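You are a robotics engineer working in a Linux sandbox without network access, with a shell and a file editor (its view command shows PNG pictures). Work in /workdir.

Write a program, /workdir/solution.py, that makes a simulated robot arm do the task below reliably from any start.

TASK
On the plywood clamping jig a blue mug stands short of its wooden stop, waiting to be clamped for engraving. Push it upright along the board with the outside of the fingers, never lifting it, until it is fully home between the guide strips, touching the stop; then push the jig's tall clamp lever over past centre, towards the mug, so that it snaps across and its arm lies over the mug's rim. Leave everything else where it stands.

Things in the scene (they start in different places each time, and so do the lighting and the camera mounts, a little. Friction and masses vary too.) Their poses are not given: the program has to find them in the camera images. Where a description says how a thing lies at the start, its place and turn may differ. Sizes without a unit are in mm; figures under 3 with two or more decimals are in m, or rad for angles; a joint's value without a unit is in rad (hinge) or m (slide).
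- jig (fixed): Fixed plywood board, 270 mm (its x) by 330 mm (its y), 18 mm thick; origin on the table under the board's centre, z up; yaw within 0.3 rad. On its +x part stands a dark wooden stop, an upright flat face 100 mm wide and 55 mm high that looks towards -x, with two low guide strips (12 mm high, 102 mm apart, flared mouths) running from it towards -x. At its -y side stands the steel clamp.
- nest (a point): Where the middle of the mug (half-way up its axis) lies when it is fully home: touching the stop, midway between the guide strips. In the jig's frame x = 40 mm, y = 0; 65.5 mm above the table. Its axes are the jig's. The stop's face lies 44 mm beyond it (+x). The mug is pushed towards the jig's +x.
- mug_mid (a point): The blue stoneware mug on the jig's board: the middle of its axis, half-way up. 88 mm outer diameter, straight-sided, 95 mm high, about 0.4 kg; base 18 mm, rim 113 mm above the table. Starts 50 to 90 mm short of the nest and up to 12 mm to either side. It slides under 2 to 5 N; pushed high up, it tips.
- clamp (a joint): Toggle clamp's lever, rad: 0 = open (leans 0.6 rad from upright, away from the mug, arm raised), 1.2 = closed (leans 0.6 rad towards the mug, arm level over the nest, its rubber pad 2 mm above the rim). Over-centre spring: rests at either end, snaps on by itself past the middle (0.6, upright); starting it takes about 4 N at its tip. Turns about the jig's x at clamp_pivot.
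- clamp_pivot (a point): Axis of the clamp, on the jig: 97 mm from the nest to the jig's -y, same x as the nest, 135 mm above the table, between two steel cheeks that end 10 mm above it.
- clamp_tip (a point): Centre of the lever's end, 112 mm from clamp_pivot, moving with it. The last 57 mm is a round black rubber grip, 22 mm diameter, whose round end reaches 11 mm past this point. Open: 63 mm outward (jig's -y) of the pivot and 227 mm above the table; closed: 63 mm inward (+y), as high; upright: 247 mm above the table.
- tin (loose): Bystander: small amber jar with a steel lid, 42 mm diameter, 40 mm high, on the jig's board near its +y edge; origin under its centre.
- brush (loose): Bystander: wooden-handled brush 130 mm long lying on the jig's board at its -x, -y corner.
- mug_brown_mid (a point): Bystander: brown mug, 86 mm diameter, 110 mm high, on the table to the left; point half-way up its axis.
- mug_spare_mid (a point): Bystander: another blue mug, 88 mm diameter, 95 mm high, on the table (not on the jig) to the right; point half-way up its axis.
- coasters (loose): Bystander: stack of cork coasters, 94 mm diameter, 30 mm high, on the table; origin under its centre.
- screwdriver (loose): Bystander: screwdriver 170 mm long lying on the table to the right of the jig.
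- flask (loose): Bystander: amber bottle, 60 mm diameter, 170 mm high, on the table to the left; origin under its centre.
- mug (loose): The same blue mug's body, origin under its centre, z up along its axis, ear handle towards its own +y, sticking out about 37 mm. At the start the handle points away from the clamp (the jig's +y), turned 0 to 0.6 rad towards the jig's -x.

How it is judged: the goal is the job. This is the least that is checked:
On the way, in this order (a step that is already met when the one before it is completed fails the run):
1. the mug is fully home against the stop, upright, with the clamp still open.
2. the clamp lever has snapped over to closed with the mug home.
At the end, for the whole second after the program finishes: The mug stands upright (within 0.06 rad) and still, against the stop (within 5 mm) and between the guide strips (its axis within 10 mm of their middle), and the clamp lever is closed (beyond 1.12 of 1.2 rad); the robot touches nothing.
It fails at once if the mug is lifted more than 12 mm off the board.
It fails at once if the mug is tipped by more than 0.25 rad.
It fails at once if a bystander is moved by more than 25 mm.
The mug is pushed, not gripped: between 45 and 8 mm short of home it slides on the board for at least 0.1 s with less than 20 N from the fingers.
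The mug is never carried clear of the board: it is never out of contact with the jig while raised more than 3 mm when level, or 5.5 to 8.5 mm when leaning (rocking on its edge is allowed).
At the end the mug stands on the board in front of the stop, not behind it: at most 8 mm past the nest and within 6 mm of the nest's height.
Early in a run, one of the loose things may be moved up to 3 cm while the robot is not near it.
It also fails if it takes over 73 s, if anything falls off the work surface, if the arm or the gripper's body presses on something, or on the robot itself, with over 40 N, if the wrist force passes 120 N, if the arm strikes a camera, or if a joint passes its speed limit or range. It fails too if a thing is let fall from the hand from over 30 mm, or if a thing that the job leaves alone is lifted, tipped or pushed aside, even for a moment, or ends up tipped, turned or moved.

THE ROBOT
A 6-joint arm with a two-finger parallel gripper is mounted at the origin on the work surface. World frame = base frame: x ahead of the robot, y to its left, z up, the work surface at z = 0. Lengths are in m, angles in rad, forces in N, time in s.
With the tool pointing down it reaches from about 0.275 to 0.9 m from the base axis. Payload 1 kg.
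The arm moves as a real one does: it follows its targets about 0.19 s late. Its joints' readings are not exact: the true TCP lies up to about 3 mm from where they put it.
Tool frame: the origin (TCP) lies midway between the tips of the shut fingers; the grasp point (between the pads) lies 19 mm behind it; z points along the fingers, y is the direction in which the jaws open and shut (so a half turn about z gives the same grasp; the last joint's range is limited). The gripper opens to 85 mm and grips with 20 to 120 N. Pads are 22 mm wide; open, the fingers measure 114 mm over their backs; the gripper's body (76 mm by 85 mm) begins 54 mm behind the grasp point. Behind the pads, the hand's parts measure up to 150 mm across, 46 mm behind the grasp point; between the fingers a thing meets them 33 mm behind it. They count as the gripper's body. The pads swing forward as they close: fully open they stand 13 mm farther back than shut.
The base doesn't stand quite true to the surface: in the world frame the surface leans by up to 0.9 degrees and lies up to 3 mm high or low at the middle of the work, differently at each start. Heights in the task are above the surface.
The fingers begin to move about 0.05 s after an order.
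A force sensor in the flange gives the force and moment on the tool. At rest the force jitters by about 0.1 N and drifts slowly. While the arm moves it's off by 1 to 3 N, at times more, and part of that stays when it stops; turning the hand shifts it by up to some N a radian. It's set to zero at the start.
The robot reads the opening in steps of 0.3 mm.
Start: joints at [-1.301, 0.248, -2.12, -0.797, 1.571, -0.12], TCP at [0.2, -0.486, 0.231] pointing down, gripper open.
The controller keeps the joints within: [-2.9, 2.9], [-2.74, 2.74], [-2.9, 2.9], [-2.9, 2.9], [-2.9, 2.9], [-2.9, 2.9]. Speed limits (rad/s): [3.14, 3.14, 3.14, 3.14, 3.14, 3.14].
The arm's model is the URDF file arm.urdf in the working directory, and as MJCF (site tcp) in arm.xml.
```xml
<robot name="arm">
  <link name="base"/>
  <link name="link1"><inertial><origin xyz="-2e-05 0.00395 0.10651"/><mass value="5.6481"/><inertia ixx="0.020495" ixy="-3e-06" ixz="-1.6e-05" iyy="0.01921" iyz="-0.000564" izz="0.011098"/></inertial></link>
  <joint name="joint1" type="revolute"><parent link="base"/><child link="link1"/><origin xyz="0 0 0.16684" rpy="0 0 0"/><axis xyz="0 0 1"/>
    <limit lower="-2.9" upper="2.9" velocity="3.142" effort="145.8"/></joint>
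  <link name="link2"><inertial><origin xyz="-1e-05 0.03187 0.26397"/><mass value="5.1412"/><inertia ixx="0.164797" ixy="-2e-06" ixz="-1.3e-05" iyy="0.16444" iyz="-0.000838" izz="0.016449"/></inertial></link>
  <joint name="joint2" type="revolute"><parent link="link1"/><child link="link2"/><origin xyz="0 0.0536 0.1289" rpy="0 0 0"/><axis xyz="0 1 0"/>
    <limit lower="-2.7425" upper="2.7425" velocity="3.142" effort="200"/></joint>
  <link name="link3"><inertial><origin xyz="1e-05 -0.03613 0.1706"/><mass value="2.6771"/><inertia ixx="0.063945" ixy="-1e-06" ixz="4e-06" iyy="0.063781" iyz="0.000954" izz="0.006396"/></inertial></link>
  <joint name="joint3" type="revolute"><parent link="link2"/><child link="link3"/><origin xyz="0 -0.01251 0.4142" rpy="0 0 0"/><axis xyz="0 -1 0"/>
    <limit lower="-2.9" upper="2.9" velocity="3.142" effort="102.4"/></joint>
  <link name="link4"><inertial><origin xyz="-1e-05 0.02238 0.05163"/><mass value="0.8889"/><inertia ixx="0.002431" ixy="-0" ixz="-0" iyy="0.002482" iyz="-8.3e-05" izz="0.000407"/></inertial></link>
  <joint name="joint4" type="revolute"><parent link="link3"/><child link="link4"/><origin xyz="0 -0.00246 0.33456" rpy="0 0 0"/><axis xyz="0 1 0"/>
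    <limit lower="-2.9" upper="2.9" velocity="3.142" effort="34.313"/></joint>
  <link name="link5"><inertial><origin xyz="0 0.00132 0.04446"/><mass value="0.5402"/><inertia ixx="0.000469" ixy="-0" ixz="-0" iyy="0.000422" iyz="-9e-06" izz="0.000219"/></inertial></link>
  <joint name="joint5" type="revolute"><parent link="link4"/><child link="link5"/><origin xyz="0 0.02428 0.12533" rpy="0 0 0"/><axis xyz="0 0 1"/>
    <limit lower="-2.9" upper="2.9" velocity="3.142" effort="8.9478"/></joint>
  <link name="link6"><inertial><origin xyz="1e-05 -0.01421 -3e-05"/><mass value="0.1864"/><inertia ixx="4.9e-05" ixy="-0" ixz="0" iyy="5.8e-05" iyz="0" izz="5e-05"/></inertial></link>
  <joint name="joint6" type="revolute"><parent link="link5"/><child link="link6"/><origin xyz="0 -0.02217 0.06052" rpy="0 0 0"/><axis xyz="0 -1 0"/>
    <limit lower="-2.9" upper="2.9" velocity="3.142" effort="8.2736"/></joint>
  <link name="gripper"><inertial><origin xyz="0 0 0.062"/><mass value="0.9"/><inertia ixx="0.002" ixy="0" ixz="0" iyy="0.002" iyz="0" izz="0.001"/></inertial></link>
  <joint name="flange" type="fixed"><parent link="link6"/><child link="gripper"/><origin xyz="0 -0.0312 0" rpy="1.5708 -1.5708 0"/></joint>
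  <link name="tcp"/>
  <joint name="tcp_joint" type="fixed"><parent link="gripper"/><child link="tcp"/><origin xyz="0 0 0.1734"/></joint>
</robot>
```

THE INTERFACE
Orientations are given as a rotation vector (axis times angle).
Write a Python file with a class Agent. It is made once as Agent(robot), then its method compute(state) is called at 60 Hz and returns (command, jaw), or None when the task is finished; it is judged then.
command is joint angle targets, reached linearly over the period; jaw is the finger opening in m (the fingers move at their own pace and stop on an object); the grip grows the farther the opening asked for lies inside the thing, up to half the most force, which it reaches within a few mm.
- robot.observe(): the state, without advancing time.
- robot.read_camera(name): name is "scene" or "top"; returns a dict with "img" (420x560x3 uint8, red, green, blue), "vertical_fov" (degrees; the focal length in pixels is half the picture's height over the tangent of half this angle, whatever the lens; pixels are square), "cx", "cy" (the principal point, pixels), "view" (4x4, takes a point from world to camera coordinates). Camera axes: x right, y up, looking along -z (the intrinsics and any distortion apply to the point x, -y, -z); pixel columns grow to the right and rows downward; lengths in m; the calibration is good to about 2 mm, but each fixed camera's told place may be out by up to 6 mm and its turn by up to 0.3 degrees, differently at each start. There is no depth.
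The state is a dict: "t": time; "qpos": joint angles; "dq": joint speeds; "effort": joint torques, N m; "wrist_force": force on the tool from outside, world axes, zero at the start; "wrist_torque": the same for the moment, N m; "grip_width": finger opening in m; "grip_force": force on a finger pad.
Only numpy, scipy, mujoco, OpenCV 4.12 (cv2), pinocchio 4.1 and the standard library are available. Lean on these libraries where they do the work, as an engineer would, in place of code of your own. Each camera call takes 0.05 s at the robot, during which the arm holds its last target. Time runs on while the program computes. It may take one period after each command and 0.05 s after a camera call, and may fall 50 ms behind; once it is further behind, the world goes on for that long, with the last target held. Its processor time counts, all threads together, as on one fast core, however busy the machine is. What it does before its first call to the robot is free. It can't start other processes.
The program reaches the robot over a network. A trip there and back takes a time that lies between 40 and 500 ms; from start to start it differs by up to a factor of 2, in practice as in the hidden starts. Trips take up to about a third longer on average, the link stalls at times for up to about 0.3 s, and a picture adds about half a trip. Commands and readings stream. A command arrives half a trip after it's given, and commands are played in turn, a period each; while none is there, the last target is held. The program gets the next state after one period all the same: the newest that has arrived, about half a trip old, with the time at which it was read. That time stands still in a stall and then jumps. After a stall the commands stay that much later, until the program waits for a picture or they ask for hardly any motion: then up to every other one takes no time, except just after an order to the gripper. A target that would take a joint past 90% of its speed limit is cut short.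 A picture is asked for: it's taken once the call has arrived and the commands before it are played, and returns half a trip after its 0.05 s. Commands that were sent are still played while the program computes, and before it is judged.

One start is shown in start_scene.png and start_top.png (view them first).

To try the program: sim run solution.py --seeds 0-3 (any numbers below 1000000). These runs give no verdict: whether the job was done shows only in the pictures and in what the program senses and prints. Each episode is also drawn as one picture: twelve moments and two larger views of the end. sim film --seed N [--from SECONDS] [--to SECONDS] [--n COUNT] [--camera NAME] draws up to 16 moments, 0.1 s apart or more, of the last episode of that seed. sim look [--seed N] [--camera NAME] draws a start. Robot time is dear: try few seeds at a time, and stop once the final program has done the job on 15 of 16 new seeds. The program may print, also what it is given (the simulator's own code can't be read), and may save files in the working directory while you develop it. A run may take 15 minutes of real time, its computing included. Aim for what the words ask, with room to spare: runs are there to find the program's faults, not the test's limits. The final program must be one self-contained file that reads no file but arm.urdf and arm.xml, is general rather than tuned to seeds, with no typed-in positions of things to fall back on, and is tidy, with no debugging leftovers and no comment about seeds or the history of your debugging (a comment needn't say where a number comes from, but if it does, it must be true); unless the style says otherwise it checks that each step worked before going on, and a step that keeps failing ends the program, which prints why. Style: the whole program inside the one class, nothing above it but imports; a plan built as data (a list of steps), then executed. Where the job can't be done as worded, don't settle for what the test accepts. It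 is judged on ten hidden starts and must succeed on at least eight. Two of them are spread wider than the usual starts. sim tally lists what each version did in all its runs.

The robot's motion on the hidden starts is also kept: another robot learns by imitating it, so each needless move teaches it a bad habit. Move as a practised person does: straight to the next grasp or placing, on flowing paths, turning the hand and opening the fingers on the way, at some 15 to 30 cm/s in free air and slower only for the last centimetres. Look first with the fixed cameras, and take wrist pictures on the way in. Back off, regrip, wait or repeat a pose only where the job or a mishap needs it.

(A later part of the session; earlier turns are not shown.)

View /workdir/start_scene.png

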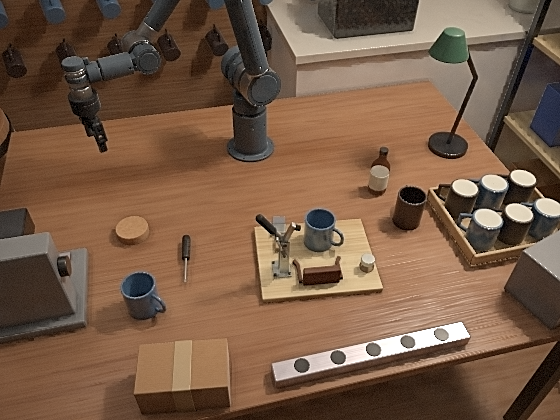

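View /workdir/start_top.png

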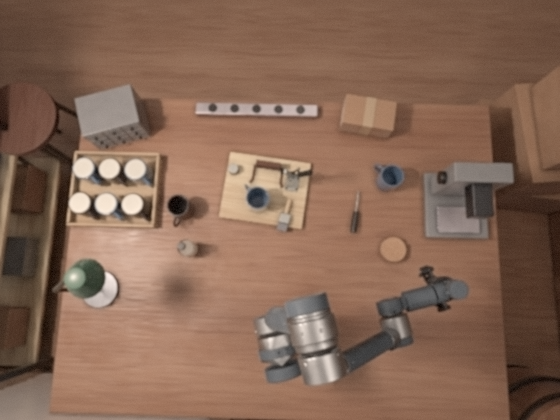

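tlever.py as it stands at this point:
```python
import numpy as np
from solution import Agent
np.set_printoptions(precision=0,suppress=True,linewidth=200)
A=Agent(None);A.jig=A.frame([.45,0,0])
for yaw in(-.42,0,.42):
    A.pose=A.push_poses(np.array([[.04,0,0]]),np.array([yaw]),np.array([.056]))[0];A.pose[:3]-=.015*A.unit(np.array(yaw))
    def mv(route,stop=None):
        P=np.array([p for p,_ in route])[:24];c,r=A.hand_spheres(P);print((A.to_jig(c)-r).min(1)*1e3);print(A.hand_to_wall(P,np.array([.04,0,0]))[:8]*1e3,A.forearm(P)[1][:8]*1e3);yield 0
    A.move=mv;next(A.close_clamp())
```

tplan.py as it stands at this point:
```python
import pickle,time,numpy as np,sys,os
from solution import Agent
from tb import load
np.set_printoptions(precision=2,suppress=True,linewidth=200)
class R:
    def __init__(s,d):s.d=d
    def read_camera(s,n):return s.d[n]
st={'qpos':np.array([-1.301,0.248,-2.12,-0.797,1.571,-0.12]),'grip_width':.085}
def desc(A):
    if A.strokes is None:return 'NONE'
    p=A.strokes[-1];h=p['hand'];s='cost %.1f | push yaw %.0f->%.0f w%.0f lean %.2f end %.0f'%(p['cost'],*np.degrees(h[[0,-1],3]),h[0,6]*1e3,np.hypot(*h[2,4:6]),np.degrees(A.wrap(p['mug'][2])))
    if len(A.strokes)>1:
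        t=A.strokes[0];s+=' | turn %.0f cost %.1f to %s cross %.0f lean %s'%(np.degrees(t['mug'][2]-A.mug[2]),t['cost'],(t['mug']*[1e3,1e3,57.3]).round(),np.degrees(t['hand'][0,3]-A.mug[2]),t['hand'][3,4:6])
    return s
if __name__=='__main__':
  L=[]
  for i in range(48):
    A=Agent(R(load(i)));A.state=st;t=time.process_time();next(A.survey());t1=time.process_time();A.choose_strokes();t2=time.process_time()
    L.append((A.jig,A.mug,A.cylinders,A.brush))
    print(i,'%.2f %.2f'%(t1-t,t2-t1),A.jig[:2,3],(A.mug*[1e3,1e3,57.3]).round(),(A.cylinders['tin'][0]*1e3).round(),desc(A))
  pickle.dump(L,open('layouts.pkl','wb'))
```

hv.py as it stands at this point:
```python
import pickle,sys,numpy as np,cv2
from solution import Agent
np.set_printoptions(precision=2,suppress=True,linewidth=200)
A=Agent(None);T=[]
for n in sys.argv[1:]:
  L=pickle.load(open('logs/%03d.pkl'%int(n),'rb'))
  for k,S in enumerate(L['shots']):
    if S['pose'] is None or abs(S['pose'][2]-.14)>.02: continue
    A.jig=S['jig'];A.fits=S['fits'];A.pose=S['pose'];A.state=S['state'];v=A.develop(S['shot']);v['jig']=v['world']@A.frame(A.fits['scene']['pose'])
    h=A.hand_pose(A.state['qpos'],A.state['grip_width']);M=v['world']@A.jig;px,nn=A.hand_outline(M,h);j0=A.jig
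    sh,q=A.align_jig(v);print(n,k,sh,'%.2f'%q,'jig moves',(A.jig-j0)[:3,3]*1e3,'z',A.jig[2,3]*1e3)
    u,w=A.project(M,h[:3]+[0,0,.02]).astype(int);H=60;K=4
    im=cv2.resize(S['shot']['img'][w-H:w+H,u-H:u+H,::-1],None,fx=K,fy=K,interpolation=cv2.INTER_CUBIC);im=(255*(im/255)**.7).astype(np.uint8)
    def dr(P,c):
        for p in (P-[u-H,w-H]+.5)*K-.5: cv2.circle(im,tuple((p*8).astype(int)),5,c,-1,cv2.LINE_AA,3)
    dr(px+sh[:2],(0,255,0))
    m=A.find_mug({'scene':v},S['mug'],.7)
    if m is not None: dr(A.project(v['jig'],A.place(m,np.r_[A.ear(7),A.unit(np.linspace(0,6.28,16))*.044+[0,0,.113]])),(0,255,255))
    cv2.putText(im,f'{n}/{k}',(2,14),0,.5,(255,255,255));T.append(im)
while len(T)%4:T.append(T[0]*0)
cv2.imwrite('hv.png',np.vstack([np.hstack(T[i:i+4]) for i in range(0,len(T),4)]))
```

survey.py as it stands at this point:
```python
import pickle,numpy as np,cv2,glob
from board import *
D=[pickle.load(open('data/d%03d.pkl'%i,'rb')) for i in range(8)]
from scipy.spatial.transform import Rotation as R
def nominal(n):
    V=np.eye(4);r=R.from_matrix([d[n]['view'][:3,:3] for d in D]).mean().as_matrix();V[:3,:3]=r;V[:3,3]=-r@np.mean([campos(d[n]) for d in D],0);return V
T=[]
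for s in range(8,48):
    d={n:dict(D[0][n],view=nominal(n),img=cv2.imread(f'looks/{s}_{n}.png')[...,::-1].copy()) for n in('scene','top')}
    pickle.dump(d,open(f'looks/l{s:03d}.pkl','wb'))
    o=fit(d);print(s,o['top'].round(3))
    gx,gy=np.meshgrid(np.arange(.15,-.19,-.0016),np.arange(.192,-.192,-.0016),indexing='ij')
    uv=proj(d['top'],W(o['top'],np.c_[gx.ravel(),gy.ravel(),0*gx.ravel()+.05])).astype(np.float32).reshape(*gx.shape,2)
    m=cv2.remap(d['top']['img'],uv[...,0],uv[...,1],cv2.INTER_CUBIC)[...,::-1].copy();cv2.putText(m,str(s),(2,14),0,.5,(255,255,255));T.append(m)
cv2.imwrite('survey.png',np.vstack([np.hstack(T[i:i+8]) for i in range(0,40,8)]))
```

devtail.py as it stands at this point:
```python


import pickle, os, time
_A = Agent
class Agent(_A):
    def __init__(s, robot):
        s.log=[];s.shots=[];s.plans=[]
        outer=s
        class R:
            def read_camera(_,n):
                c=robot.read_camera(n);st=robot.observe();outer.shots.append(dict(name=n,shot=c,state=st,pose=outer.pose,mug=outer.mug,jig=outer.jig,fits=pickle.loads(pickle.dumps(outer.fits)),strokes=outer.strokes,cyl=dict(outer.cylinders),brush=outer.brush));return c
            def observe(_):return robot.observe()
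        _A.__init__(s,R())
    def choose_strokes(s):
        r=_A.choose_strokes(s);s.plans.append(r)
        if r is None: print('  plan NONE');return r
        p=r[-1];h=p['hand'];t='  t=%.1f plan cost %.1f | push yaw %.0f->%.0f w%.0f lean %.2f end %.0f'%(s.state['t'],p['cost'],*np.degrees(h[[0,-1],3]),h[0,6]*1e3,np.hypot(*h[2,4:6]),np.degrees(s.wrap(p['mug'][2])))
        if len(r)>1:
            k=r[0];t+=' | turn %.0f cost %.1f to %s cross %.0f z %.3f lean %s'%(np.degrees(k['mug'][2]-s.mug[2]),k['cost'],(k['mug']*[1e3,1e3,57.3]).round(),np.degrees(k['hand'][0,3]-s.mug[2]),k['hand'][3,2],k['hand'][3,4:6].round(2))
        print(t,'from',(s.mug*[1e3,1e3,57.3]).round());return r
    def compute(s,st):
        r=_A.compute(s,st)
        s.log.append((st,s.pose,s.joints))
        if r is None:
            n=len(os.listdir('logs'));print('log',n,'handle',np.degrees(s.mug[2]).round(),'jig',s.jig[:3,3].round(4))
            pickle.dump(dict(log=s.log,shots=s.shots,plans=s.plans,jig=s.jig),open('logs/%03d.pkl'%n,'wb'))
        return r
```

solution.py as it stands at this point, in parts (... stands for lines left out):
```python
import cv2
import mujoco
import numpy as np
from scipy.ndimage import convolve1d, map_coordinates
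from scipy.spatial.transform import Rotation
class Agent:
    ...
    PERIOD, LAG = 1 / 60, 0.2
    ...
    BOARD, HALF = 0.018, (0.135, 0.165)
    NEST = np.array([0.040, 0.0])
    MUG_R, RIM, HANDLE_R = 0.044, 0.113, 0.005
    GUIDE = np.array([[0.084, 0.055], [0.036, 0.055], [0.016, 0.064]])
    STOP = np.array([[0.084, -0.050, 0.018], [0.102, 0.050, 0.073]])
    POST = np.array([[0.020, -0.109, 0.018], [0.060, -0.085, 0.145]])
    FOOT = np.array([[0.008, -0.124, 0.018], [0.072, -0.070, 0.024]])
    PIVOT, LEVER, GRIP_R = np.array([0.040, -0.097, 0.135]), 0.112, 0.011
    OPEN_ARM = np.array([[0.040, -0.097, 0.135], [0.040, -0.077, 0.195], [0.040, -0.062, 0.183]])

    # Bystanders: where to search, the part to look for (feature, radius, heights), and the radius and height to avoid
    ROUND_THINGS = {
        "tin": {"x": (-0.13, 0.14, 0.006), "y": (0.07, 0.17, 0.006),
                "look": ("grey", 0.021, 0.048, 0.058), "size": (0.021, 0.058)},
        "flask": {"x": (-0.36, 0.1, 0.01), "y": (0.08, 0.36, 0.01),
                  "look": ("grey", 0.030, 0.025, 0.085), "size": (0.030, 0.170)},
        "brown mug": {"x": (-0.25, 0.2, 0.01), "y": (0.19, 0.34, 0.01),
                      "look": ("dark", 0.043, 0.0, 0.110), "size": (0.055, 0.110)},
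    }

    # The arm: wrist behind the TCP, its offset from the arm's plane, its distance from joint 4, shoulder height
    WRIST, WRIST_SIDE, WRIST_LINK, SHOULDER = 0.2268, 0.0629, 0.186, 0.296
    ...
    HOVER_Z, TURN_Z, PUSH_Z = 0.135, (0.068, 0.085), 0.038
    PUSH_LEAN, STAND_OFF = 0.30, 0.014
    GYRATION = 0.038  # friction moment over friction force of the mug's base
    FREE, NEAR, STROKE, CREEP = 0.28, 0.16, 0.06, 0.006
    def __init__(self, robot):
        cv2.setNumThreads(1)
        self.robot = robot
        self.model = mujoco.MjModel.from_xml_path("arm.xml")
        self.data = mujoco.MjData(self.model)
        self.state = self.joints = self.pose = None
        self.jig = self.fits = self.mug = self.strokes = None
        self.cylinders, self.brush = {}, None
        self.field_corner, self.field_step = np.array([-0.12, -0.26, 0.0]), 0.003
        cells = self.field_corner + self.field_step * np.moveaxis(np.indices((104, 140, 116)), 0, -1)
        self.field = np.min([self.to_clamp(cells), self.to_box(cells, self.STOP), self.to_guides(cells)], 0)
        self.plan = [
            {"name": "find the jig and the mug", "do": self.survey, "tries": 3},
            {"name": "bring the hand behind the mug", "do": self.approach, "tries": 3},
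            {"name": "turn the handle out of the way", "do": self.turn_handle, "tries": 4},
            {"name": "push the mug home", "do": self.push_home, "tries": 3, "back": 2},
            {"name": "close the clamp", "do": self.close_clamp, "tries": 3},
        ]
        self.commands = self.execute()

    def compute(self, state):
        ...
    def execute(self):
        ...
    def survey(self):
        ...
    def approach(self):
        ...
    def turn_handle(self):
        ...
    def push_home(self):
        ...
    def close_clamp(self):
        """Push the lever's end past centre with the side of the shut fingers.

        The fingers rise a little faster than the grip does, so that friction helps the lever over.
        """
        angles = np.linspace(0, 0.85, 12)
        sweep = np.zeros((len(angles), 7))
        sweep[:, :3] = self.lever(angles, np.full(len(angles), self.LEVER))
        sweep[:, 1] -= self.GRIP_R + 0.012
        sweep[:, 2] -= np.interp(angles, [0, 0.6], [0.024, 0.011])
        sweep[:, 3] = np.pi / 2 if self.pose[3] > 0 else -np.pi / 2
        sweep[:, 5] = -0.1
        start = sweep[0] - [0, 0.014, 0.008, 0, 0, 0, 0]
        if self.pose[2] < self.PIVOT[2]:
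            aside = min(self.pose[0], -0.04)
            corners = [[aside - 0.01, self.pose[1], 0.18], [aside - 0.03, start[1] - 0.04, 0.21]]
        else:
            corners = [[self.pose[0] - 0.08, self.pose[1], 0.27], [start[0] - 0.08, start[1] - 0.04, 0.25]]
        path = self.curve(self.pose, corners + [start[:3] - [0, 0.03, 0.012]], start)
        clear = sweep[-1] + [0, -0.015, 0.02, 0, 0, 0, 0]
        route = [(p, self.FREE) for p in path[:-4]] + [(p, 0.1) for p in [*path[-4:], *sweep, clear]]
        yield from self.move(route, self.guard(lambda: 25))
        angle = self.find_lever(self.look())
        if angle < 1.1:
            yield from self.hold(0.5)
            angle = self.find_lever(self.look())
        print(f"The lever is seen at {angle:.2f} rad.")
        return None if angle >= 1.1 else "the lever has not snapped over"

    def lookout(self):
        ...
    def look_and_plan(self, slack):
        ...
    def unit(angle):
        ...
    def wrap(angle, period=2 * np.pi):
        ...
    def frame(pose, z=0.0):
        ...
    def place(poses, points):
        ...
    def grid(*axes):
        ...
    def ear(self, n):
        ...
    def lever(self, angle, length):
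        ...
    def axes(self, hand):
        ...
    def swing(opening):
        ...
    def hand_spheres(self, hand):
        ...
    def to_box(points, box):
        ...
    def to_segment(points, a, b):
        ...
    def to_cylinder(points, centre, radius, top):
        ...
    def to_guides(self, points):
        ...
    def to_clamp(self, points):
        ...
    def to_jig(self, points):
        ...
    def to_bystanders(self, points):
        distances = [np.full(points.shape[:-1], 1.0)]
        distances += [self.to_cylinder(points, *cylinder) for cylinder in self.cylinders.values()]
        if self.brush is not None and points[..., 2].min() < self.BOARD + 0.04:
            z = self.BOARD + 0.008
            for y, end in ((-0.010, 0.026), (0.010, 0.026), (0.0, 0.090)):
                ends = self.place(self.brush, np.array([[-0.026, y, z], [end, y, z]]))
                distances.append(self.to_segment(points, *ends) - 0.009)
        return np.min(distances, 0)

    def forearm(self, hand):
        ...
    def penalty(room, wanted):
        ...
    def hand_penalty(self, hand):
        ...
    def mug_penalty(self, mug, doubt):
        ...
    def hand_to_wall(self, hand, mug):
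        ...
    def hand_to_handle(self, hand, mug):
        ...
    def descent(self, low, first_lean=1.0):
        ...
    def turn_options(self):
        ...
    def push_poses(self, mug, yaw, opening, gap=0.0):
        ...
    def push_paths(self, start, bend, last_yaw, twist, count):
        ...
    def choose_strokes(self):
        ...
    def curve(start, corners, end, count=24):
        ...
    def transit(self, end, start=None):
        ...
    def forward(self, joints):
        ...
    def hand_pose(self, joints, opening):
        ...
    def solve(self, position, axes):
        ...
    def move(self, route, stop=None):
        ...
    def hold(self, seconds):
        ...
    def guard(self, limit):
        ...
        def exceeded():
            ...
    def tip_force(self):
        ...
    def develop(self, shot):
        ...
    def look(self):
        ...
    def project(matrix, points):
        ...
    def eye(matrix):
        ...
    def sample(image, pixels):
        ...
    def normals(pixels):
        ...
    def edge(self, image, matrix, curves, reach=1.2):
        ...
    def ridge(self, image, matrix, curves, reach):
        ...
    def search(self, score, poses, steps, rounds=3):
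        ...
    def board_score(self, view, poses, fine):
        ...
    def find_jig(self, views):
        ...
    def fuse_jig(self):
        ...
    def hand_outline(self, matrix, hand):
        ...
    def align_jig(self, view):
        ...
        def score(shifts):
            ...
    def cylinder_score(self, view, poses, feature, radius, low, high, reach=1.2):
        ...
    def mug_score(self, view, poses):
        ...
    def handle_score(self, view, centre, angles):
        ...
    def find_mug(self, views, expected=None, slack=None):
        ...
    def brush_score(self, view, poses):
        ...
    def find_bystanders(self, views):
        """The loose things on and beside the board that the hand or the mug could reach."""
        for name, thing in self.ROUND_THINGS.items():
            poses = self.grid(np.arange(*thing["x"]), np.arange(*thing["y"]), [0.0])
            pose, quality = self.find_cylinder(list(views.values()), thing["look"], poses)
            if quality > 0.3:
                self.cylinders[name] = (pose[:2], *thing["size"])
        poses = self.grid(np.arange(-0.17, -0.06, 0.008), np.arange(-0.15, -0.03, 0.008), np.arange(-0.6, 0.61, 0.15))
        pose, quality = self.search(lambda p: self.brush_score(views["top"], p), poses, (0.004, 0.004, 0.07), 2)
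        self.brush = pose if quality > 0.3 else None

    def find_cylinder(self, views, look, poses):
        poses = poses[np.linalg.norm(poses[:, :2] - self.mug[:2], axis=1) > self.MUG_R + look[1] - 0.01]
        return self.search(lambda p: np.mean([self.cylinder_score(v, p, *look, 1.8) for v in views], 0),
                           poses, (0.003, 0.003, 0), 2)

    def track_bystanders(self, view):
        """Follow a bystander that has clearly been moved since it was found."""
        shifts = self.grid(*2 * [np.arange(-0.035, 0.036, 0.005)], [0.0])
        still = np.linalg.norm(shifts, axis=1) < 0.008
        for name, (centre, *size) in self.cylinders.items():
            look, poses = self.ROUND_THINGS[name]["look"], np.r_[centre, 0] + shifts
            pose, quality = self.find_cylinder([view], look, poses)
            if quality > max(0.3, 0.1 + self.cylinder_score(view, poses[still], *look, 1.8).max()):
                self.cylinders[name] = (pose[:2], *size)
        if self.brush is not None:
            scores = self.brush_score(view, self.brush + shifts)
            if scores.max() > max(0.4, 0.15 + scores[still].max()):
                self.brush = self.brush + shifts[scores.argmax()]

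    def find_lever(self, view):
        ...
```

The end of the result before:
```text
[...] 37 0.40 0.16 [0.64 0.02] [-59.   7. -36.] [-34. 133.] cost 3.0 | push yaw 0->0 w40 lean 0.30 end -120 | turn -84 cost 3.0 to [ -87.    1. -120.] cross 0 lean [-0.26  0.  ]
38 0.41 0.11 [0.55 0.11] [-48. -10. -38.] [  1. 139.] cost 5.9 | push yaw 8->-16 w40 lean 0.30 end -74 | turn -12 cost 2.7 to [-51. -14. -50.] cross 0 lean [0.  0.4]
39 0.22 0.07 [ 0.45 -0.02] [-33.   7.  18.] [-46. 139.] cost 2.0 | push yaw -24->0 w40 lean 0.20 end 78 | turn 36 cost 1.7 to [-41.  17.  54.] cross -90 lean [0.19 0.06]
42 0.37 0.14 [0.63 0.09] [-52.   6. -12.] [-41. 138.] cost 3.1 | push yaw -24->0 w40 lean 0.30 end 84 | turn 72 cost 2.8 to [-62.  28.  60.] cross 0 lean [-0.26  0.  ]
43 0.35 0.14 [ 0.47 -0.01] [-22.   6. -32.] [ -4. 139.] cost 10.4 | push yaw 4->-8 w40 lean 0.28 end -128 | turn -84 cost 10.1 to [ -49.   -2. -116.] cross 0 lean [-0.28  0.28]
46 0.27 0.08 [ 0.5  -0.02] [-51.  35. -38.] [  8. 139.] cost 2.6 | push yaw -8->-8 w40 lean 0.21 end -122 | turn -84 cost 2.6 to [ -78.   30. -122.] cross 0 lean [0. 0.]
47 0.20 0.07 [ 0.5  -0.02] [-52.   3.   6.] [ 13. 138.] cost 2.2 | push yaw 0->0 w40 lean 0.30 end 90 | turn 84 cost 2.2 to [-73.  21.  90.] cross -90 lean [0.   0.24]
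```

```bash
cd /workdir; python - <<'E'
s=open('solution.py').read()
def rep(a,b,n=1):
    global s
    assert a in s,a
    s=s.replace(a,b)
rep("[[aside - 0.01, self.pose[1], 0.18], [aside - 0.03, start[1] - 0.04, 0.21]]","[[aside - 0.035, self.pose[1], 0.19], [aside - 0.04, start[1] - 0.05, 0.21]]")
rep('''            pose, quality = self.find_cylinder(list(views.values()), thing["look"], poses)
            if quality > 0.3:''','''            if name != "tin":
                poses = poses[(abs(poses[:, :2]) - self.HALF).max(1) > 0.02]
            pose, quality = self.find_cylinder(list(views.values()), thing["look"], poses)
            if quality > 0.25:''')
rep("np.mean([self.cylinder_score(v, p, *look, 1.8) for v in views], 0)","np.min([self.cylinder_score(v, p, *look, 1.8) for v in views], 0)")
open('solution.py','w').write(s)
E
python tlever.py; cat > tby.py <<'E'
from tplan import *
import cv2
T=[]
for i in range(48):
    d=load(i);A=Agent.__new__(Agent);A.cylinders={};V={n:A.develop(d[n]) for n in('top','scene')};A.fits,q=A.find_jig(V)
    for n in V:V[n]['jig']=V[n]['world']@A.frame(A.fits[n]['pose'])
    A.mug=A.find_mug(V);fc=A.find_cylinder;Q=[]
    def f(*a):r=fc(*a);Q.append(r[1]);return r
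    A.find_cylinder=f;A.find_bystanders(V);old=dict(A.cylinders);b=A.brush.copy();A.track_bystanders(V['scene'])
    print(i,np.array(Q),[k for k in old if abs(old[k][0]-A.cylinders[k][0]).max()>0],(A.brush-b)*1e3,'%.2f'%A.brush_score(V['scene'],b[None])[0])
    im=d['scene']['img'][...,::-1].copy()
    for c,r,h in A.cylinders.values():
        for z in(0,h):cv2.polylines(im,[A.project(V['scene']['jig'],np.r_[c,z]+r*A.unit(np.linspace(0,6.28,20))).astype(np.int32)],1,(0,255,0))
    T.append(im[130:330,240:480])
cv2.imwrite('survey.png',np.vstack([np.hstack(T[i:i+8]) for i in range(0,48,8)]))
E
python tby.py
```

View /workdir/survey.png

```text
[42. 67. 84. 79. 68. 61. 56. 52. 53. 53. 42. 32. 26. 24. 22. 23. 26. 28. 27. 26. 24. 21. 19. 15.]
[16. 15. 14. 20. 33. 49. 64. 79.] [75. 62. 54. 51. 51. 56. 65. 76.]
[58. 66. 70. 73. 66. 63. 57. 57. 59. 53. 42. 33. 28. 27. 25. 25. 27. 29. 28. 26. 24. 22. 19. 15.]
[18. 19. 20. 28. 41. 57. 73. 88.] [65. 53. 47. 46. 50. 57. 68. 80.]
[21. 25. 30. 40. 43. 46. 42. 40. 38. 37. 36. 35. 35. 35. 36. 36. 34. 33. 31. 28. 26. 23. 19. 15.]
[ 20.  27.  35.  47.  62.  78.  93. 108.] [72. 62. 58. 59. 64. 72. 83. 95.]
0 [0.55 0.54 0.32 0.75 0.6  0.82] ['brown mug'] [0. 0. 0.] 0.62
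1 [0.44 0.05 0.27 0.83 0.79] ['brown mug'] [0. 0. 0.] 0.69
2 [0.52 0.5  0.7  0.59 0.86 0.73] [] [0. 0. 0.] 0.59
3 [0.5  0.05 0.17 0.57] [] [0. 0. 0.] 0.88
4 [0.55 0.03 0.12 0.69] [] [-15.  -5.   0.] 0.25
5 [0.57 0.49 0.34 0.71 0.81 0.89] ['brown mug'] [0. 0. 0.] 0.66
6 [0.51 0.5  0.45 0.77 0.61 0.85] [] [0. 0. 0.] 0.65
7 [0.57 0.52 0.6  0.66 0.86 0.6 ] [] [0. 0. 0.] 0.63
8 [0.61 0.52 0.59 0.7  0.86 0.81] [] [0. 0. 0.] 0.74
9 [0.49 0.33 0.48 0.72 0.38 0.86] ['brown mug'] [0. 0. 0.] 0.67
10 [0.55 0.03 0.1  0.8 ] [] [-35.  -5.   0.] 0.21
11 [0.54 0.57 0.57 0.71 0.85 0.94] [] [-15.   0.   0.] 0.52
12 [0.62 0.64 0.45 0.75 0.87 0.6 ] [] [0. 0. 0.] 0.69
13 [0.57 0.26 0.5  0.71 0.85 0.88] ['brown mug'] [0. 0. 0.] 0.47
14 [0.5  0.08 0.06 0.57] [] [0. 0. 0.] 0.19
15 [0.6  0.62 0.54 0.68 0.94 0.89] [] [0. 0. 0.] 0.68
16 [0.6  0.64 0.61 0.68 0.9  0.89] [] [0. 0. 0.] 0.54
17 [0.38 0.41 0.18 0.64 0.77] [] [0. 0. 0.] 0.47
18 [0.56 0.51 0.55 0.68 0.64 0.81] [] [0. 0. 0.] 0.55
19 [0.56 0.18 0.55 0.69 0.79] [] [0. 0. 0.] 0.65
20 [0.58 0.52 0.68 0.75 0.85 0.91] [] [0. 0. 0.] 0.42
21 [0.6  0.35 0.6  0.64 0.88 0.87] [] [0. 0. 0.] 0.62
22 [0.55 0.17 0.53 0.63 0.63] [] [0. 0. 0.] 0.66
23 [0.52 0.47 0.66 0.54 0.88 0.66] [] [0. 0. 0.] 0.76
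24 [0.57 0.51 0.61 0.67 0.84 0.93] [] [0. 0. 0.] 0.53
25 [0.52 0.49 0.13 0.68 0.93] [] [0. 0. 0.] 0.66
26 [0.47 0.04 0.08 0.74] [] [0. 0. 0.] 0.32
27 [0.56 0.58 0.74 0.65 0.91 0.86] [] [0. 0. 0.] 0.60
28 [0.6  0.3  0.58 0.66 0.37 0.72] [] [0. 0. 0.] 0.54
29 [0.59 0.51 0.1  0.71 0.85] [] [0. 0. 0.] 0.76
30 [0.57 0.65 0.56 0.77 0.91 0.75] [] [0. 0. 0.] 0.59
31 [0.48 0.08 0.14 0.62] [] [0. 0. 0.] 0.38
32 [0.58 0.38 0.73 0.73 0.48 0.87] [] [0. 0. 0.] 0.79
33 [0.54 0.09 0.1  0.82] [] [0. 0. 0.] 0.64
34 [0.57 0.52 0.57 0.62 0.87 0.68] [] [0. 0. 0.] 0.56
35 [0.5  0.03 0.11 0.77] [] [0. 0. 0.] 0.36
36 [0.52 0.04 0.1  0.65] [] [0. 0. 0.] 0.54
37 [0.43 0.47 0.07 0.61 0.86] [] [0. 0. 0.] 0.59
38 [0.48 0.62 0.49 0.64 0.94 0.74] [] [0. 0. 0.] 0.64
39 [0.52 0.19 0.08 0.62] [] [-20.  10.   0.] 0.18
40 [0.44 0.42 0.65 0.64 0.8  0.94] [] [0. 0. 0.] 0.58
41 [0.52 0.44 0.15 0.59 0.89] ['flask'] [-20.   5.   0.] 0.15
42 [0.49 0.62 0.55 0.63 0.94 0.81] [] [0. 0. 0.] 0.70
43 [0.45 0.2  0.1  0.76] [] [30. 35.  0.] 0.06
44 [0.54 0.26 0.74 0.63 0.91 0.76] [] [0. 0. 0.] 0.94
45 [0.53 0.44 0.29 0.82 0.46 0.92] ['brown mug'] [0. 0. 0.] 0.68
46 [0.5  0.05 0.08 0.85] ['tin'] [-15.  10.   0.] 0.22
47 [0.49 0.26 0.12 0.6  0.9 ] ['flask'] [0. 0. 0.] 0.65
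```

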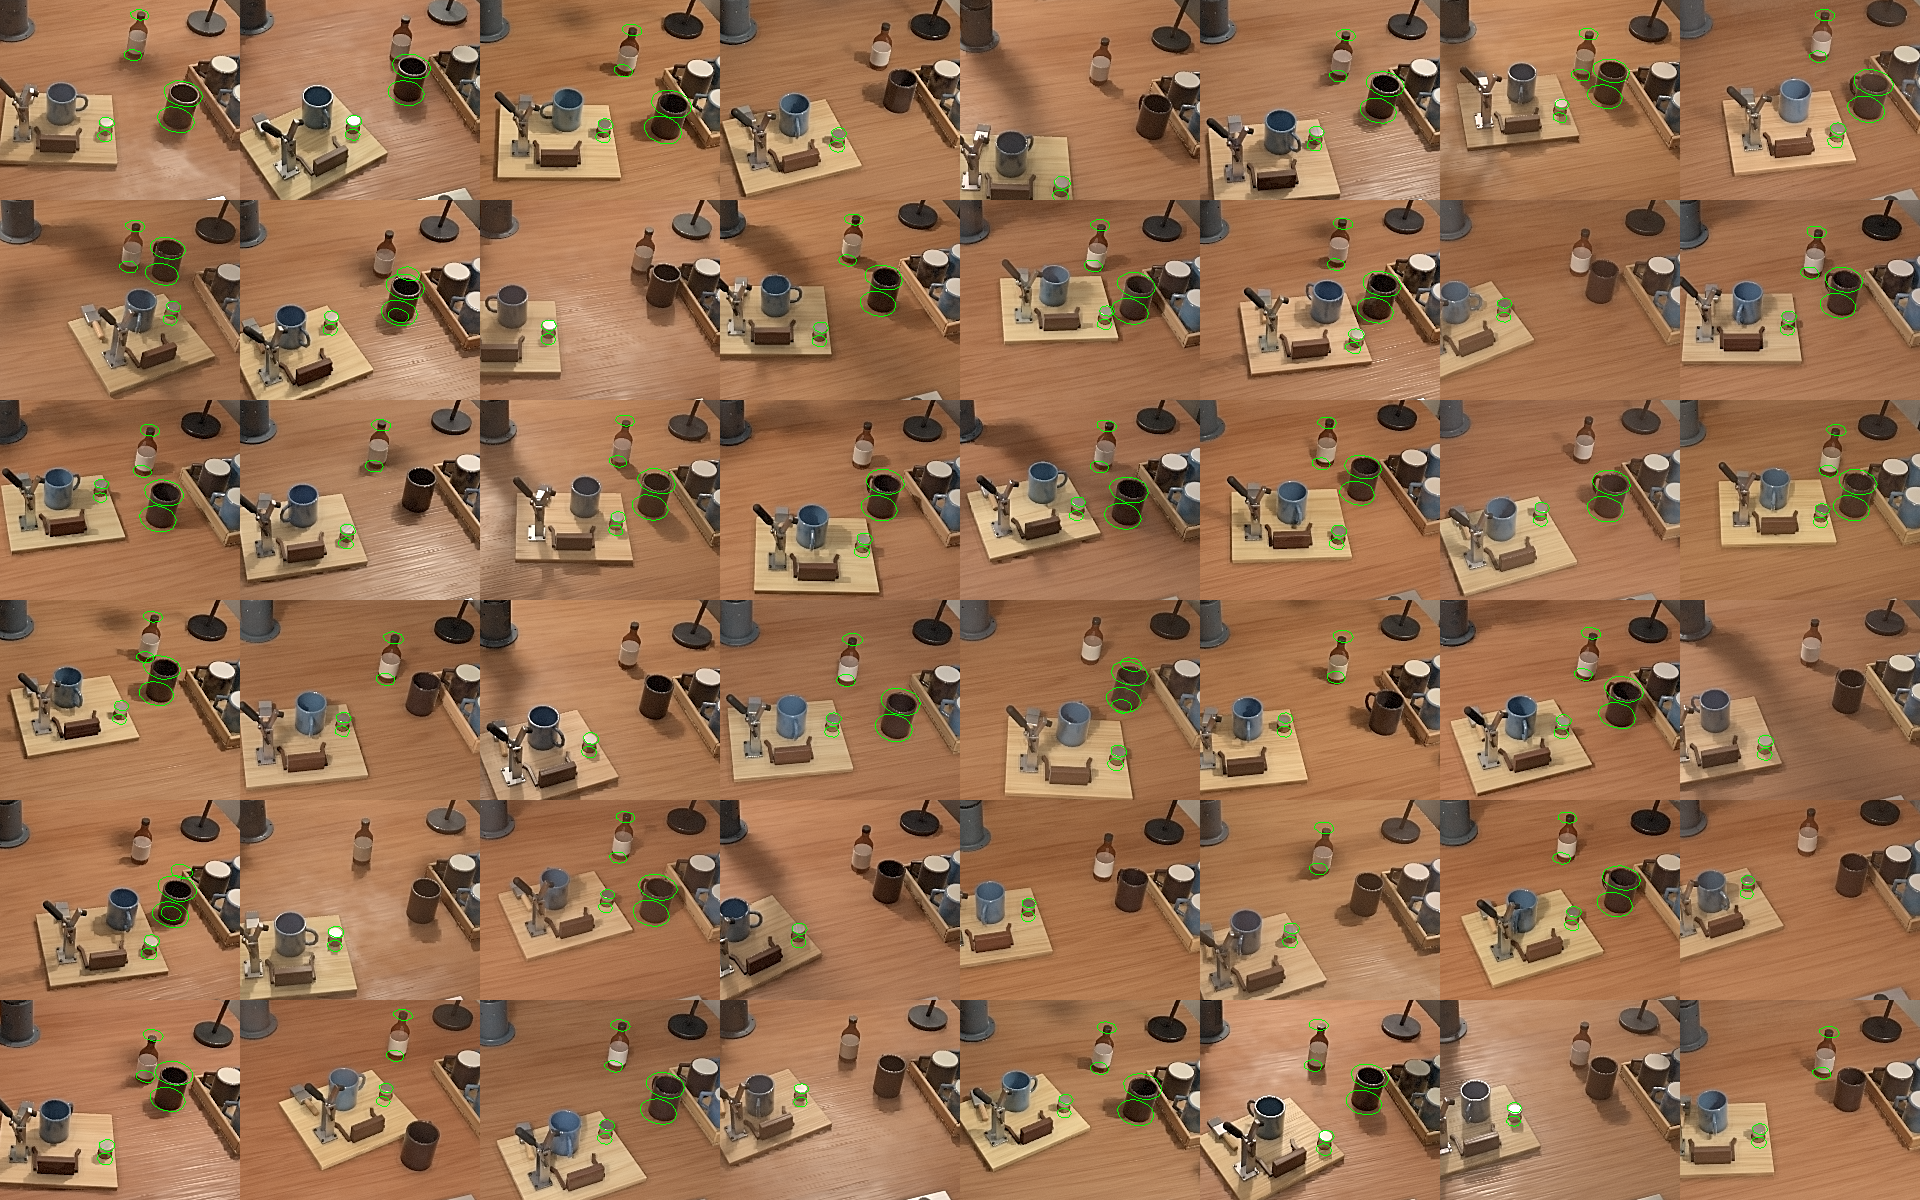

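```bash
cd /workdir; python - <<'E'
s=open('solution.py').read()
def rep(a,b,n=1):
    global s
    assert a in s,a
    s=s.replace(a,b)
rep('"x": (-0.36, 0.1, 0.01), "y": (0.08, 0.36, 0.01)','"x": (-0.40, 0.1, 0.012), "y": (0.08, 0.48, 0.012)')
rep("self.cylinders, self.brush = {}, None","self.cylinders, self.brushes = {}, []")
rep('''        if self.brush is not None and points[..., 2].min() < self.BOARD + 0.04:
            z = self.BOARD + 0.008
''','''        z = self.BOARD + 0.008
        for brush in self.brushes:
''')
rep("self.place(self.brush, np","self.place(brush, np")
rep("self.brush = pose if quality > 0.3 else None","self.brushes = [pose] if quality > 0.3 else []")
rep('''        if self.brush is not None:
            scores = self.brush_score(view, self.brush + shifts)
            if scores.max() > max(0.4, 0.15 + scores[still].max()):
                self.brush = self.brush + shifts[scores.argmax()]
''','''        if self.brushes:
            # The clamp can hide the brush from this camera, so its first place is avoided too.
            scores = self.brush_score(view, self.brushes[0] + shifts)
            if scores.max() > max(0.55, 0.15 + scores[still].max()):
                self.brushes[1:] = [self.brushes[0] + shifts[scores.argmax()]]
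''')
open('solution.py','w').write(s)
E
sed -i 's/A\.brush)/A.brushes)/' tplan.py; sed -i 's/brush=outer.brush)/brush=list(outer.brushes))/' devtail.py; sed -i 's/b=A.brush.copy()/b=A.brushes[0]/;s/(A.brush-b)/(A.brushes[-1]-b)/' tby.py; python tby.py | grep -v '\[0. 0. 0.\]'
cat solution.py devtail.py > dev.py; sim run dev.py --seeds 1-3; sim run dev.py --seeds 5-5;  sim run dev.py --seeds 7-7; python hv.py 6 7 8 9 10
```

```text
4 [0.55 0.24 0.12 0.69] [] [-15.  -5.   0.] 0.25
10 [0.55 0.4  0.1  0.8  0.49] [] [-35.  -5.   0.] 0.21
11 [0.54 0.56 0.57 0.71 0.85 0.94] [] [-15.   0.   0.] 0.52
39 [0.52 0.5  0.08 0.62 0.9 ] [] [-20.  10.   0.] 0.18
41 [0.52 0.43 0.15 0.59 0.89] ['flask'] [-20.   5.   0.] 0.15
46 [0.5  0.5  0.08 0.85 0.6 ] ['tin'] [-15.  10.   0.] 0.22
seed 1: ran (18.67 s, 0.31 s of it while the program computed)
  peaks (forces smoothed over 0.04 s; joint_speed as a share of its limit): {'wrist_N': 13.3, 'joint_speed': 0.4}
  printed:
      t=0.0 plan cost 3.0 | push yaw -36->0 w40 lean 0.30 end 114 | turn 84 cost 2.7 to [-88.  87.  78.] cross -90 z 0.085 lean [0. 0.] from [-71.  65.  -6.]
      t=3.7 plan cost 3.0 | push yaw -36->0 w40 lean 0.30 end 102 | turn 72 cost 2.7 to [-84.  86.  66.] cross -90 z 0.085 lean [0. 0.] from [-71.  65.  -6.]
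    The mug is at -71, 65 mm, its handle at -6 deg.
      t=7.8 plan cost 0.3 | push yaw -36->0 w40 lean 0.30 end 96 from [-83.  81.  60.]
    The mug is at -83, 81 mm, its handle at 60 deg.
    Pushed: the mug is seen +1.5, -1.5 mm from the nest; the hand stopped +1.5 mm from where the stop was expected.
    The lever is seen at 1.23 rad.
    The mug is home and the clamp is closed.
    log 7 handle 94.0 jig [ 0.6238  0.0355 -0.0021]
seed 2: ran (13.88 s, 0.11 s of it while the program computed)
  peaks (forces smoothed over 0.04 s; joint_speed as a share of its limit): {'wrist_N': 22.68, 'joint_speed': 0.36}
  printed:
      t=0.0 plan cost 1.8 | push yaw -12->0 w40 lean 0.30 end -74 from [-67.  33. -86.]
      t=4.1 plan cost 1.4 | push yaw -12->0 w40 lean 0.30 end -72 from [-67.  33. -84.]
    The mug is at -67, 33 mm, its handle at -84 deg.
    Pushed: the mug is seen -0.1, +0.0 mm from the nest; the hand stopped -1.1 mm from where the stop was expected.
    The lever is seen at 1.17 rad.
    The mug is home and the clamp is closed.
    log 6 handle -72.0 jig [5.782e-01 8.900e-02 3.000e-04]
seed 3: stopped at 11.72 s: the force at the wrist passed 120 N (11.72 s, 0.33 s of it while the program computed)
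  peaks (forces smoothed over 0.04 s; joint_speed as a share of its limit): {'wrist_N': 121.04, 'joint_speed': 0.46}
  printed:
      t=0.0 plan cost 2.6 | push yaw -32->-8 w40 lean 0.30 end 84 | turn 72 cost 2.3 to [-62.  57.  60.] cross -90 z 0.085 lean [0.   0.24] from [-52.  35. -12.]
      t=4.0 plan cost 2.5 | push yaw -32->-8 w40 lean 0.30 end 98 | turn 84 cost 2.2 to [-67.  58.  74.] cross -90 z 0.085 lean [0.   0.24] from [-52.  35. -10.]
    The mug is at -52, 35 mm, its handle at -10 deg.
      t=8.5 plan cost 0.2 | push yaw -12->0 w40 lean 0.30 end 86 from [-52.  34.  74.]
    The mug is at -52, 34 mm, its handle at 74 deg.
seed 1 drawn, picture: /workdir/pics/film_17_1.png
seed 2 drawn, picture: /workdir/pics/film_17_2.png
seed 3 drawn, picture: /workdir/pics/film_17_3.png
3 run
seed 5: ran (13.98 s, 0.23 s of it while the program computed)
  peaks (forces smoothed over 0.04 s; joint_speed as a share of its limit): {'wrist_N': 17.1, 'joint_speed': 0.51}
  printed:
      t=0.0 plan cost 0.8 | push yaw -40->8 w56 lean 0.30 end 82 from [-55.  35.  34.]
      t=4.2 plan cost 0.8 | push yaw -40->8 w56 lean 0.30 end 82 from [-54.  35.  34.]
    The mug is at -54, 35 mm, its handle at 34 deg.
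    Pushed: the mug is seen +0.0, -0.5 mm from the nest; the hand stopped +0.1 mm from where the stop was expected.
    The lever is seen at 1.20 rad.
    The mug is home and the clamp is closed.
    log 8 handle 90.0 jig [ 0.65    0.0317 -0.0011]
seed 5 drawn, picture: /workdir/pics/film_18_5.png
1 run
seed 7: ran (15.2 s, 0.33 s of it while the program computed)
  peaks (forces smoothed over 0.04 s; joint_speed as a share of its limit): {'wrist_N': 18.98, 'joint_speed': 0.37}
  printed:
      t=0.0 plan cost 0.4 | push yaw 0->0 w56 lean 0.30 end 176 from [-59.  36. 176.]
      t=4.8 plan cost 0.3 | push yaw 0->0 w56 lean 0.30 end 176 from [-59.  36. 176.]
    The mug is at -59, 36 mm, its handle at 176 deg.
    Pushed: the mug is seen +1.0, +2.0 mm from the nest; the hand stopped +2.2 mm from where the stop was expected.
    The lever is seen at 1.17 rad.
    The mug is home and the clamp is closed.
    log 9 handle 176.0 jig [0.5839 0.1461 0.001 ]
seed 7 drawn, picture: /workdir/pics/film_19_7.png
1 run
6 2 [ 0.5  -2.25  0.  ] 0.78 jig moves [ 1.93 -1.34 -0.53] z 0.3317175301155378
7 2 [0.75 0.25 0.  ] 0.64 jig moves [ 4.72 -6.05 -1.42] z -2.9404635869027933
7 3 [0.75 1.5  0.  ] 0.78 jig moves [-3.25  0.91  0.79] z -2.149086966340455
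8 2 [-1.75 -1.    0.  ] 0.77 jig moves [ 4.33  1.49 -0.9 ] z -1.1499404424997417
9 2 [ 1.   -2.25  0.  ] 0.51 jig moves [ 0.31 -1.36 -0.17] z 0.9983628542722311
Traceback (most recent call last):
  File "/workdir/hv.py", line 6, in <module>
    L=pickle.load(open('logs/%03d.pkl'%int(n),'rb'))
                  ~~~~^^^^^^^^^^^^^^^^^^^^^^^^^^^^^
FileNotFoundError: [Errno 2] No such file or directory: 'logs/010.pkl'
```

```bash
cd /workdir; sim film --seed 3 --from 4.6 --to 11.7 --n 12 | tee /tmp/o; cp $(sed 's/picture: //' /tmp/o) f.png
```

View /workdir/f.png

```text
picture: /workdir/pics/part_2_3.png
```

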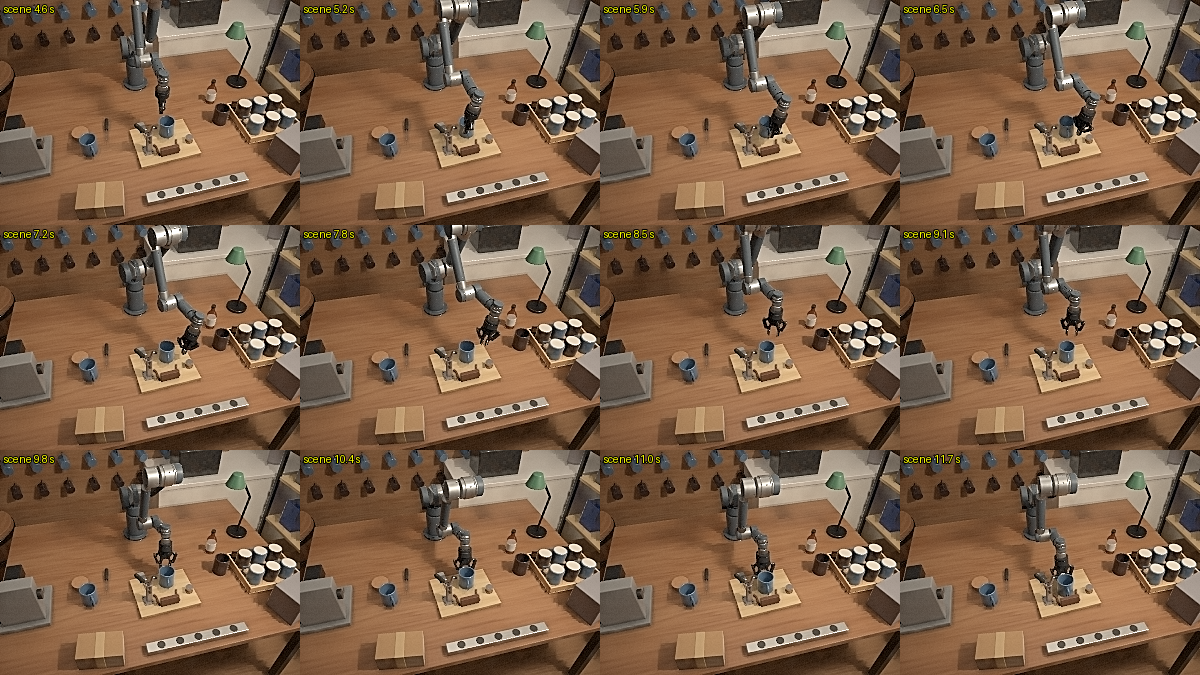

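```bash
cd /workdir; for t in 5.0 5.2 5.4 5.6 5.8 6.0; do sim film --seed 3 --from $t --to $(python -c "print($t+.1)") --n 2 > /tmp/o; cp $(sed 's/picture: //' /tmp/o) /tmp/f$t.png; done; python -c "
import cv2,numpy as np
T=[]
for t in '5.0 5.2 5.4 5.6 5.8 6.0'.split():
    im=cv2.imread(f'/tmp/f{t}.png')
    for o in(0,600):T.append(cv2.resize(im[190:320,o+270:o+400],(480,480),interpolation=cv2.INTER_CUBIC))
cv2.imwrite('f.png',np.vstack([np.hstack(T[i:i+4]) for i in(0,4,8)]))"
```

View /workdir/f.png

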